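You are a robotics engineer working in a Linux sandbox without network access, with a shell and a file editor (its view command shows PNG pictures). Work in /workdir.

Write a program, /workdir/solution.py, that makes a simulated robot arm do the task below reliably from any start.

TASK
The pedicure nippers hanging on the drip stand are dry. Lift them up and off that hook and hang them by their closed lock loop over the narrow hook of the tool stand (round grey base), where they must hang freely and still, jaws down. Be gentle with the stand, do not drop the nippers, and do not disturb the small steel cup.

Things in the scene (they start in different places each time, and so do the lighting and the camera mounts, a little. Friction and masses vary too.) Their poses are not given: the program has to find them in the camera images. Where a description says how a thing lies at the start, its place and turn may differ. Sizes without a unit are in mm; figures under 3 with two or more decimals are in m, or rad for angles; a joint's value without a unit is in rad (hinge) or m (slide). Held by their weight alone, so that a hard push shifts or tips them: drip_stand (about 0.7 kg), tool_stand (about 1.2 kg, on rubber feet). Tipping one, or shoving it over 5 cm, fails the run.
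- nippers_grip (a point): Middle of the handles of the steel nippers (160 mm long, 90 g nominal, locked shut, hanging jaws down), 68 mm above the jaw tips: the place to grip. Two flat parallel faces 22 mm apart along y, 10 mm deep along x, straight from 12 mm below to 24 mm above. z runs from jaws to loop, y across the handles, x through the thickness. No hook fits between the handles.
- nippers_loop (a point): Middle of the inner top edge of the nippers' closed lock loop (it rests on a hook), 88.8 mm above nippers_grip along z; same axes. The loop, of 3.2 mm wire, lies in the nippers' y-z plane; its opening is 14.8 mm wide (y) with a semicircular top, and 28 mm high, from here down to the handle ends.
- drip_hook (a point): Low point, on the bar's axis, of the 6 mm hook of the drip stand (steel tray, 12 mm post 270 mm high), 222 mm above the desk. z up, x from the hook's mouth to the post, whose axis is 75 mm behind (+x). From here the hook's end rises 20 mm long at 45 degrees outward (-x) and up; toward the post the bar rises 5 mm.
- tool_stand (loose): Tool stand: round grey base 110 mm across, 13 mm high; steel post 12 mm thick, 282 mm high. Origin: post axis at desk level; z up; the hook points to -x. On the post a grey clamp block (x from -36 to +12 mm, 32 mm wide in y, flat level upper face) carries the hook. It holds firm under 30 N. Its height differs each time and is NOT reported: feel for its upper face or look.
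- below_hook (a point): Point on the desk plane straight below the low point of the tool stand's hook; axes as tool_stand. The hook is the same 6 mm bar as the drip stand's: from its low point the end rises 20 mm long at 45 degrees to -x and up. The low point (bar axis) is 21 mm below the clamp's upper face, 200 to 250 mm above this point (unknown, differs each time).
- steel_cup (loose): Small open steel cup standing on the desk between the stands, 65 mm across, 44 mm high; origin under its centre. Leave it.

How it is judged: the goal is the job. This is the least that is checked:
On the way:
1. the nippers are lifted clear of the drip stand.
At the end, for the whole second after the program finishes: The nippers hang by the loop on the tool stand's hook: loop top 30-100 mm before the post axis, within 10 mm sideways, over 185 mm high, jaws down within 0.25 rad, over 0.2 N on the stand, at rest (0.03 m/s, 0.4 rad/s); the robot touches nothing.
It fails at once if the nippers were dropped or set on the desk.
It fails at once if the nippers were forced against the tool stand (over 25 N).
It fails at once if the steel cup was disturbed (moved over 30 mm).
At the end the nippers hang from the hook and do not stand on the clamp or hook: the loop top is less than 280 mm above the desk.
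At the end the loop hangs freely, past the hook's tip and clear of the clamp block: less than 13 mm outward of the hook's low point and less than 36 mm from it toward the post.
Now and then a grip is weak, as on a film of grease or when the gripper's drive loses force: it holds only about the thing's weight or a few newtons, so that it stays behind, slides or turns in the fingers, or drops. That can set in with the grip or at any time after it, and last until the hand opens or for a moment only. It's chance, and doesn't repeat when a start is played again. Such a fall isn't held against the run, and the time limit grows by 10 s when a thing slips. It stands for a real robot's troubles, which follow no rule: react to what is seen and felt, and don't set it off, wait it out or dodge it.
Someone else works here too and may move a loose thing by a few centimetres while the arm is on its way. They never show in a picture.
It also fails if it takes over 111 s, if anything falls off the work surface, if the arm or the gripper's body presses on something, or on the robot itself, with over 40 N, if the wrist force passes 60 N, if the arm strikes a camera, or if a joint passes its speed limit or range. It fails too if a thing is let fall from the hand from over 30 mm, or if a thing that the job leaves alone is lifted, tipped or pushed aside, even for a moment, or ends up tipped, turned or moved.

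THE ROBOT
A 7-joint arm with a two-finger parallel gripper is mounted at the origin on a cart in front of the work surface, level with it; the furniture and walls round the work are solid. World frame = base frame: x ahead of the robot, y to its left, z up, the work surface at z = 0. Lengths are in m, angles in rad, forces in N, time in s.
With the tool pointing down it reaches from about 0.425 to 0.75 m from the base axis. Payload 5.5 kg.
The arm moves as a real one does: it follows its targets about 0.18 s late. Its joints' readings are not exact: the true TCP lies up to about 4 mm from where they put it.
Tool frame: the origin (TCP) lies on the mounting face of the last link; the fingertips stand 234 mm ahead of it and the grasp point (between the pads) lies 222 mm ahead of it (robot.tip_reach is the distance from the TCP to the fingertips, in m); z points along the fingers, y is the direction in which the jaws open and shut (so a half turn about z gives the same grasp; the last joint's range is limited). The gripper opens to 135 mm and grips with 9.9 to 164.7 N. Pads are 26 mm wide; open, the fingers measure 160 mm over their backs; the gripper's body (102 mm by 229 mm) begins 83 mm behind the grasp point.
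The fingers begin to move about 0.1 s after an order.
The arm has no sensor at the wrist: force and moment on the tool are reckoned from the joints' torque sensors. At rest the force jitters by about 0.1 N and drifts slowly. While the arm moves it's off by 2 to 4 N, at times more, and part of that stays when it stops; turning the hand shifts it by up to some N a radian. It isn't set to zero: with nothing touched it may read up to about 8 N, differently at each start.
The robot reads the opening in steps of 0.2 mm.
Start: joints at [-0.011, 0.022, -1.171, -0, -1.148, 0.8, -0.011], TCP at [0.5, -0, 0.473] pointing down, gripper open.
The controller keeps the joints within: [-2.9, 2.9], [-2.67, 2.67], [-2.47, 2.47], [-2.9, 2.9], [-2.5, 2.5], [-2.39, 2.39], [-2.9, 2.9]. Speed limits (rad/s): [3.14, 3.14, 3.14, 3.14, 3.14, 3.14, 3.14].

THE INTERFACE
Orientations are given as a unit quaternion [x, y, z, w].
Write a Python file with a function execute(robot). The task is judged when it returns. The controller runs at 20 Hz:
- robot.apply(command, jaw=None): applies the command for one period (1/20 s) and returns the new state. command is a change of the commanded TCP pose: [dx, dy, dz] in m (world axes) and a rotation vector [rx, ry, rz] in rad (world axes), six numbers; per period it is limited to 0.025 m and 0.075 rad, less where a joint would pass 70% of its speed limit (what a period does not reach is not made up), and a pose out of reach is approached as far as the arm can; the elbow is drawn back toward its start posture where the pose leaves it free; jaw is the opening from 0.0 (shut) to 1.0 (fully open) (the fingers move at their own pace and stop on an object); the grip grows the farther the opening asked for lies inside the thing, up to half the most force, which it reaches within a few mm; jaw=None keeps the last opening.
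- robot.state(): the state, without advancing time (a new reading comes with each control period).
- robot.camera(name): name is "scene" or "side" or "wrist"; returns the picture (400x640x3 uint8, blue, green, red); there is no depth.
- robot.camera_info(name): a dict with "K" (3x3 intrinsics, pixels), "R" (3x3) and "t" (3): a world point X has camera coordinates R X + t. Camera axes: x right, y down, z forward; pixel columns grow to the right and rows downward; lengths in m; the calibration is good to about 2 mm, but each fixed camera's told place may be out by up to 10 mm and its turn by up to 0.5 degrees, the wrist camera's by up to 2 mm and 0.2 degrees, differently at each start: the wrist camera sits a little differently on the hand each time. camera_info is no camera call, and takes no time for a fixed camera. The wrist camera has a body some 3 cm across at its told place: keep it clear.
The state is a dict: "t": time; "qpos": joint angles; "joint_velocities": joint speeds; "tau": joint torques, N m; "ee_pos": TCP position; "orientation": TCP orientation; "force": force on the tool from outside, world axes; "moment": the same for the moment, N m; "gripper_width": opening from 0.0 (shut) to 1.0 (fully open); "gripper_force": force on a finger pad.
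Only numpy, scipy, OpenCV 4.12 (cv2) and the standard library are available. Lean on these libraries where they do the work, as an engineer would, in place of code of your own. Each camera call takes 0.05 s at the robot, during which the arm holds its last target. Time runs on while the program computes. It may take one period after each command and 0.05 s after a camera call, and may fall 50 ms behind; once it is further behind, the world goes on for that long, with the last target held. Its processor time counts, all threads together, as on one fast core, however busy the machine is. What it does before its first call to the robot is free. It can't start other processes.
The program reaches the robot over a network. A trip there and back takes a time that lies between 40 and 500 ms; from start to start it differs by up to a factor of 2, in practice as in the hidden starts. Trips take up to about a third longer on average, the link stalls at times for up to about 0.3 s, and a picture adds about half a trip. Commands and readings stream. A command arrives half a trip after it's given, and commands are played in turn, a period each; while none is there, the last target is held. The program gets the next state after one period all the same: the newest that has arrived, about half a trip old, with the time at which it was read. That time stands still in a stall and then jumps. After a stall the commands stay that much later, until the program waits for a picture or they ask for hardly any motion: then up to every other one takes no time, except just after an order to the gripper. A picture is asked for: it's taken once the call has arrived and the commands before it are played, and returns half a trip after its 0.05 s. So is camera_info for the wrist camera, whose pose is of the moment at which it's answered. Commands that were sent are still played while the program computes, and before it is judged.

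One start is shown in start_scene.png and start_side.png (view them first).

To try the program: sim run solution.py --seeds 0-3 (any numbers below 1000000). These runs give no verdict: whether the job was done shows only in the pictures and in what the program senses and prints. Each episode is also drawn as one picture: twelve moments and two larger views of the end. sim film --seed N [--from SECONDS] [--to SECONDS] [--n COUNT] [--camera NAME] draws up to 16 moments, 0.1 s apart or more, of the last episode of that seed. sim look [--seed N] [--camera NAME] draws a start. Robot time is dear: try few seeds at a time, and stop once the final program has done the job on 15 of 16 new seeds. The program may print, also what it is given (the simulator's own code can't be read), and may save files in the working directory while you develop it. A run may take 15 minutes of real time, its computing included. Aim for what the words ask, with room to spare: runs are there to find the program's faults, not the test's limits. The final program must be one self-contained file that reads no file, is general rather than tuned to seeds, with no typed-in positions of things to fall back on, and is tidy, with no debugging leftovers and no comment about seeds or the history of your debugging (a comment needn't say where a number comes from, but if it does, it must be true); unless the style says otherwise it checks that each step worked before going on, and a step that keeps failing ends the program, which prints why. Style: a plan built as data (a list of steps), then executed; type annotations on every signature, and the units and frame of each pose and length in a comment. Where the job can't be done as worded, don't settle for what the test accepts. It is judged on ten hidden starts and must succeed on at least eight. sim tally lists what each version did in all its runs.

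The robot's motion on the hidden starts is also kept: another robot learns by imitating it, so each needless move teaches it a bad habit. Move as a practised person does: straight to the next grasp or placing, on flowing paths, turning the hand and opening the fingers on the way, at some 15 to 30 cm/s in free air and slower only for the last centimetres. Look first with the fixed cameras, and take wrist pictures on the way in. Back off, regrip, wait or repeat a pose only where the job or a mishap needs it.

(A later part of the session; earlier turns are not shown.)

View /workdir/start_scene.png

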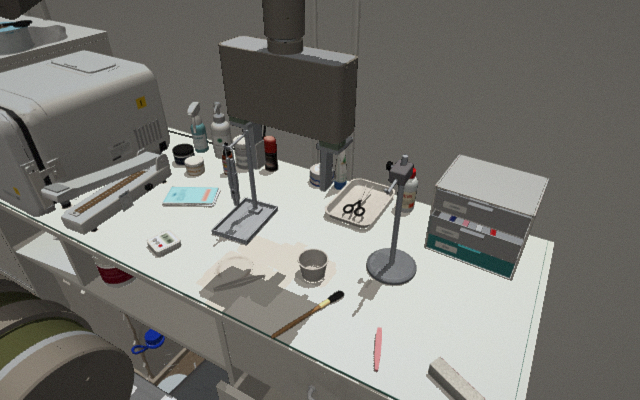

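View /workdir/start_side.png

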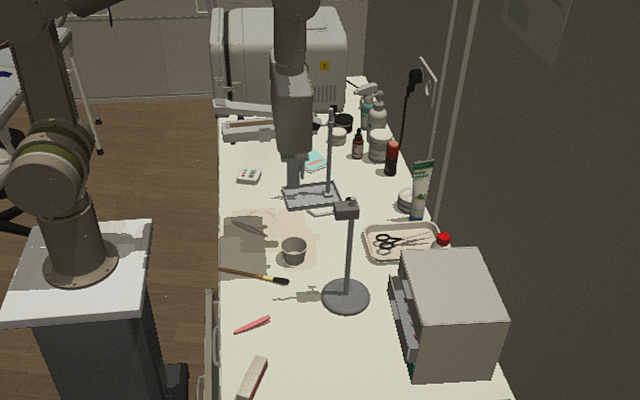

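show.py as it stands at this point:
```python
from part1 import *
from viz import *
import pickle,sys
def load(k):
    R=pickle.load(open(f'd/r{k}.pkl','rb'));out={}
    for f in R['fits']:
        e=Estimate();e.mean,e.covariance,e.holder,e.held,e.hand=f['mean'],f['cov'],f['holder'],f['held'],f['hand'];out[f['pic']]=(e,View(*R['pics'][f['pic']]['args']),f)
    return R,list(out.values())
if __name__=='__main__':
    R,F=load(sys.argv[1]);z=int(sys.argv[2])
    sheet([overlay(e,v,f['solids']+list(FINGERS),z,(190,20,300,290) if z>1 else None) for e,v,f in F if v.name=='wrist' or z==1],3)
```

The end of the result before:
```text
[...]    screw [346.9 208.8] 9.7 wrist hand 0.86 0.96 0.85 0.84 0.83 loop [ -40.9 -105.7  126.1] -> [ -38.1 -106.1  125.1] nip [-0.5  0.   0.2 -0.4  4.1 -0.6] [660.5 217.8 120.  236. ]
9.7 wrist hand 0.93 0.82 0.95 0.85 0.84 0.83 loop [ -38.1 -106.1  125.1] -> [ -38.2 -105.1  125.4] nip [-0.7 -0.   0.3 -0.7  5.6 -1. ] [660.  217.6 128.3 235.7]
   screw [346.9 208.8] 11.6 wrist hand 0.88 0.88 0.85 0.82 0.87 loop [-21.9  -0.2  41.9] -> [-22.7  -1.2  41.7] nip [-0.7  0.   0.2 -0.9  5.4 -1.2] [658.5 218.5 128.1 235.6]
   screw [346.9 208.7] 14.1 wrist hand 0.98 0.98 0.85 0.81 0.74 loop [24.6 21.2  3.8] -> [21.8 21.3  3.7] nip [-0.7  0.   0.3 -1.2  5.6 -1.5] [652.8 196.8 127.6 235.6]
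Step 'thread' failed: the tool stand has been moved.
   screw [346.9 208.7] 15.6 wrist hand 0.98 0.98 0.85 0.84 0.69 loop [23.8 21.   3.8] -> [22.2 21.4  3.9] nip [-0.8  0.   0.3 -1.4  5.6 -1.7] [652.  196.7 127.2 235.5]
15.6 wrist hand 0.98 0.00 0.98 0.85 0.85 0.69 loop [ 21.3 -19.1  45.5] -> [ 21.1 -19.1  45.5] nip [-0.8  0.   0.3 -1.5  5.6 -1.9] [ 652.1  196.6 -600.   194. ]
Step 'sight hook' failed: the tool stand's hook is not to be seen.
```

```bash
cd /workdir; cat > ba.py <<'E'
import pickle,numpy as np,cv2,sys
from scipy.optimize import least_squares
from scipy.sparse import lil_matrix
from scipy.spatial.transform import Rotation as Ro
np.set_printoptions(suppress=True,precision=1,linewidth=200)
V=[];sift=cv2.SIFT_create(900,contrastThreshold=.02)
for k in map(int,sys.argv[1:]):
    for n,p in enumerate(pickle.load(open(f'd/r{k}.pkl','rb'))['pics']):
        name,im,K,cam,hand,op=p['args']
        if name!='wrist':continue
        m=np.full((400,640),255,'u1');m[272:]=0;m[150:,290:410]=0
        kp,d=sift.detectAndCompute(im,m);V.append(dict(k=k,n=n,uv=np.array([q.pt for q in kp])-.25,d=d,H=hand,cam=cam,P=K@np.linalg.inv(hand@cam)[:3],q=p['state']['qpos'],t=p['state']['t']))
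obs=[];X=[];bf=cv2.BFMatcher()
for a in range(0,len(V),5):
    A=V[a];tr={}
    for b,B in enumerate(V):
        if a==b:continue
        for m,n in bf.knnMatch(A['d'],B['d'],k=2):
            if m.distance<.7*n.distance:tr.setdefault(m.queryIdx,[(a,A['uv'][m.queryIdx])]).append((b,B['uv'][m.trainIdx]))
    for t in tr.values():
        while len(t)>=6:
            M=np.vstack([np.outer(u,V[i]['P'][2])-V[i]['P'][:2] for i,u in t]);x=np.linalg.lstsq(M[:,:3],-M[:,3],rcond=None)[0]
            e=[np.linalg.norm((h:=V[i]['P']@np.r_[x,1])[:2]/h[2]-u) for i,u in t]
            if max(e)<7:
                if .35<x[0]<1.3 and np.ptp([V[i]['H'][:3,3] for i,u in t],axis=0).max()>.08: obs+=[(i,len(X),*u) for i,u in t];X.append(x)
                break
            t.pop(int(np.argmax(e)))
obs=np.array(obs);vi,xi=obs[:,:2].T.astype(int);X=np.array(X);n=len(V);print(n,len(X),len(obs))
Hi=np.array([np.linalg.inv(v['H']) for v in V])[vi];Ci=np.linalg.inv(V[0]['cam'])
def res(I,E,X):
    p=np.einsum('nij,nj->ni',Hi[:,:3,:3],X[xi])+Hi[:,:3,3];p=Ro.from_rotvec(-E[vi,3:]).apply(p-E[vi,:3]);p=p@Ci[:3,:3].T+Ci[:3,3];u=p[:,:2]/p[:,2:];r=(u*u).sum(1,keepdims=True)
    return u*(1+I[:2]+I[4]*r+I[5]*r*r)*K[0,0]+K[:2,2]+I[2:4]*1e3-obs[:,2:]
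import scipy.sparse as sp,scipy.sparse.linalg as sl
I=np.zeros(6);E=np.zeros((n,6));N=6+6*n+X.size;pr=1/np.r_[.03,.03,.005,.005,.05,.03,np.tile([.003]*3+[.007]*3,n),np.ones(X.size)]**2
for it in range(12):
    r=res(I,E,X);w=np.repeat(4/(1+(r*r).sum(1)/max(.3,9/2**it)),2);rows=[];cols=[];vals=[];h=1e-7
    def add(d,c):rows.append(np.arange(r.size));cols.append(np.repeat(c,2));vals.append((d-r).ravel()/h)
    for j in range(6):add(res(I+h*np.eye(6)[j],E,X),vi*0+j);add(res(I,E+h*np.eye(6)[j],X),6+6*vi+j)
    for j in range(3):add(res(I,E,X+h*np.eye(3)[j]),6+6*n+3*xi+j)
    J=sp.csr_matrix((np.concatenate(vals),(np.concatenate(rows),np.concatenate(cols))),(r.size,N))
    d=-np.linalg.solve((J.T@sp.diags(w)@J+sp.diags(pr)).toarray(),J.T@(w*r.ravel())+pr*np.r_[I,E.ravel(),np.zeros(X.size)])
    I+=d[:6];E+=d[6:6+6*n].reshape(-1,6);X+=d[6+6*n:].reshape(-1,3)
print('med',np.median(abs(r)),'intr',I*1e3)
for i,(v,e) in enumerate(zip(V,E)): R=v['H'][:3,:3];print(v['k'],'%.1f'%v['t'],(vi==i).sum(),(v['H'][:3,3]*1e3).round(),R@e[:3]*1e3,R@e[3:]*1e3)
pickle.dump([(v['k'],v['q'],v['H'],e) for v,e in zip(V,E)],open('d/ba.pkl','wb'))
E
python3 ba.py 0 1 3 4 5 6 7 8 9
```

```text
57 777 8600
med 0.13864973619334364 intr [-3.7 -2.3 -0.9  1.5 -0.1 -1.2]
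0 3.5 202 [503. 162. 198.] [-2.7 -0.  -2.8] [ 1.4  4.8 -4.1]
0 7.1 119 [571. 155. 148.] [-0.9 -0.2 -2.9] [ 2.2  4.4 -4.1]
0 10.1 91 [540.  -0. 256.] [-1.7  1.1 -1.9] [6.  1.5 3. ]
0 12.1 178 [ 552. -139.  174.] [ 2.2 -0.9  3.1] [ 4.6 -5.   2. ]
0 15.0 166 [ 583. -136.  146.] [ 2.3 -0.8  1.9] [7.1 1.4 0.6]
0 17.6 121 [ 521. -140.  186.] [ 1.1 -0.   1.2] [ 6.9 -2.8 -0.5]
1 3.5 62 [ 488. -247.  198.] [2.2 0.3 2.9] [ 0.7 -7.8  0.9]
1 7.0 72 [ 545. -239.  145.] [ 4.  -0.6  2.8] [ 5.4 -2.8 -0.4]
1 10.3 84 [527.  38. 246.] [-2.9  2.6 -2.1] [ 5.2  8.6 -1.4]
1 12.2 216 [534. 155. 164.] [-0.6  2.2 -1.1] [ 4.3  2.3 -1.7]
1 15.1 182 [567. 154. 137.] [-1.5  1.8 -3.1] [ 2.3  3.2 -5.5]
1 17.7 159 [506. 156. 182.] [-1.4  1.9 -3. ] [ 0.   3.1 -3.7]
3 3.3 71 [408. 180. 193.] [-1.2 -2.  -2.5] [ 0.6  7.1 -0.8]
3 6.8 177 [466. 177. 152.] [-0.5 -2.1 -2.2] [ 1.1  4.6 -2.8]
3 10.6 140 [500. -69. 257.] [1.6 1.1 2.2] [6.6 0.2 6.8]
3 12.4 204 [ 504. -184.  171.] [ 2.7 -1.1  4.3] [ 2.7 -4.   0.8]
3 14.9 133 [ 539. -181.  132.] [ 3.7 -1.5  2.6] [4.7 0.6 2.3]
3 17.1 99 [ 477. -186.  184.] [1.9 0.  0.8] [  3.6 -10.8  -0.9]
4 3.3 106 [459. 193. 193.] [-2.9 -1.3 -0.3] [ 0.3  6.3 -5.3]
4 6.7 174 [520. 184. 154.] [-2.1 -0.9 -0.9] [ 1.3  2.7 -5.3]
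4 9.7 125 [502. -24. 294.] [-4.3  1.5 -1.1] [4.  6.1 0.9]
4 12.0 154 [ 465. -165.  202.] [-0.6  1.4  5.3] [ 4.8 -3.2  5.1]
4 14.4 168 [ 500. -169.  168.] [-0.7  1.1  4.7] [ 2.6 -5.1 -2.9]
4 16.5 76 [ 438. -162.  217.] [ 0.2 -0.5  4.8] [ 1.9 -6.3 -2.3]
5 3.3 108 [449. 244. 194.] [-2.2 -1.9  0.2] [-1.2  3.7 -3. ]
5 6.7 149 [507. 237. 154.] [-0.9 -2.  -0.6] [-2.7  3.1 -1.8]
5 9.8 100 [454. 241. 194.] [-1.2 -1.3 -0.8] [-2.7  1.6 -0.9]
5 13.2 134 [507. 235. 153.] [-1.4 -2.8 -1.4] [-3.4  2.7 -3.3]
5 16.6 96 [508. -26. 293.] [-1.   1.2  4. ] [ -0.7 -10.    7.6]
5 18.5 175 [ 520. -166.  202.] [ 2.8 -1.3  4.4] [ 1.4 -8.4  4.4]
5 21.0 225 [ 555. -164.  165.] [ 2.8 -0.8  4.5] [ 2.4 -4.8  1.6]
5 23.0 106 [ 493. -166.  214.] [ 3.1 -1.3  3.6] [ 2.3 -6.6  2.1]
6 3.5 179 [475. 174. 193.] [-1.5 -1.3 -3. ] [ 1.1  6.3 -3.9]
6 7.1 238 [527. 162. 152.] [ 0.3 -1.4 -3.2] [ 1.3  2.7 -4.4]
6 10.3 191 [471. 163. 193.] [-0.5  0.3 -2.9] [ 1.9  1.8 -1.9]
6 13.9 252 [525. 161. 153.] [ 0.5 -1.8 -3.5] [ 1.9  3.9 -4. ]
6 16.8 124 [538.  -2. 257.] [-2.8  1.8 -3.2] [ 2.   8.4 -1.4]
6 18.8 151 [ 543. -147.  167.] [ 2.4 -0.4  1.5] [ 3.9 -5.3  0.2]
6 23.4 133 [ 563. -147.  138.] [ 3.  -1.2  1.2] [ 2.3 -7.  -1.7]
7 3.1 85 [ 469. -121.  193.] [ 1.4 -1.1  1.1] [ 4.1 -0.5  1.5]
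7 6.5 159 [ 529. -128.  152.] [0.8 0.9 0.2] [ 2.5 -6.2 -2.6]
7 9.3 138 [530.  82. 283.] [-1.6  1.4 -1.1] [ 5.1  6.  -2.5]
7 11.1 209 [536. 190. 200.] [-1.2  1.2 -2.6] [ 2.2  4.1 -5.5]
7 13.5 208 [571. 195. 162.] [-1.   1.2 -3.2] [ 4.   7.  -5.4]
7 15.6 134 [510. 188. 212.] [-0.8  1.1 -2.2] [ 1.2  4.4 -3.8]
8 3.2 135 [476. 191. 193.] [-2.5  1.  -3.6] [-2.   2.6 -3.6]
8 6.7 228 [533. 203. 152.] [-0.6 -0.  -3. ] [-1.7  3.6 -4. ]
8 9.5 137 [551. -34. 269.] [-1.7  3.1 -0.4] [-0.3 -0.1  0.7]
8 11.5 163 [ 556. -176.  189.] [2.  0.5 2.8] [ 0.5 -5.1  0.2]
8 14.0 180 [ 588. -176.  149.] [1.6 0.7 1.9] [ 0.1 -5.  -1.8]
8 15.2 182 [ 588. -176.  149.] [1.6 1.  1.9] [-0.4 -6.6 -2.9]
9 3.4 62 [498. -63. 193.] [1.5 0.1 2.2] [ 2.7 -0.5 -0.7]
9 7.0 104 [554. -67. 153.] [1.4 0.5 1.1] [ 4.  -4.6 -1.8]
9 9.7 115 [548.  98. 278.] [-1.4  0.9 -0.9] [ 3.8  1.2 -2. ]
9 11.6 242 [549. 203. 194.] [-0.6 -0.3 -2.2] [ 1.7  1.8 -3.4]
9 14.1 241 [585. 210. 156.] [-0.2 -0.5 -2.8] [ 1.9  3.2 -3.7]
9 15.6 238 [585. 210. 157.] [-0.1 -0.4 -2.5] [ 1.8  2.1 -3.8]
```

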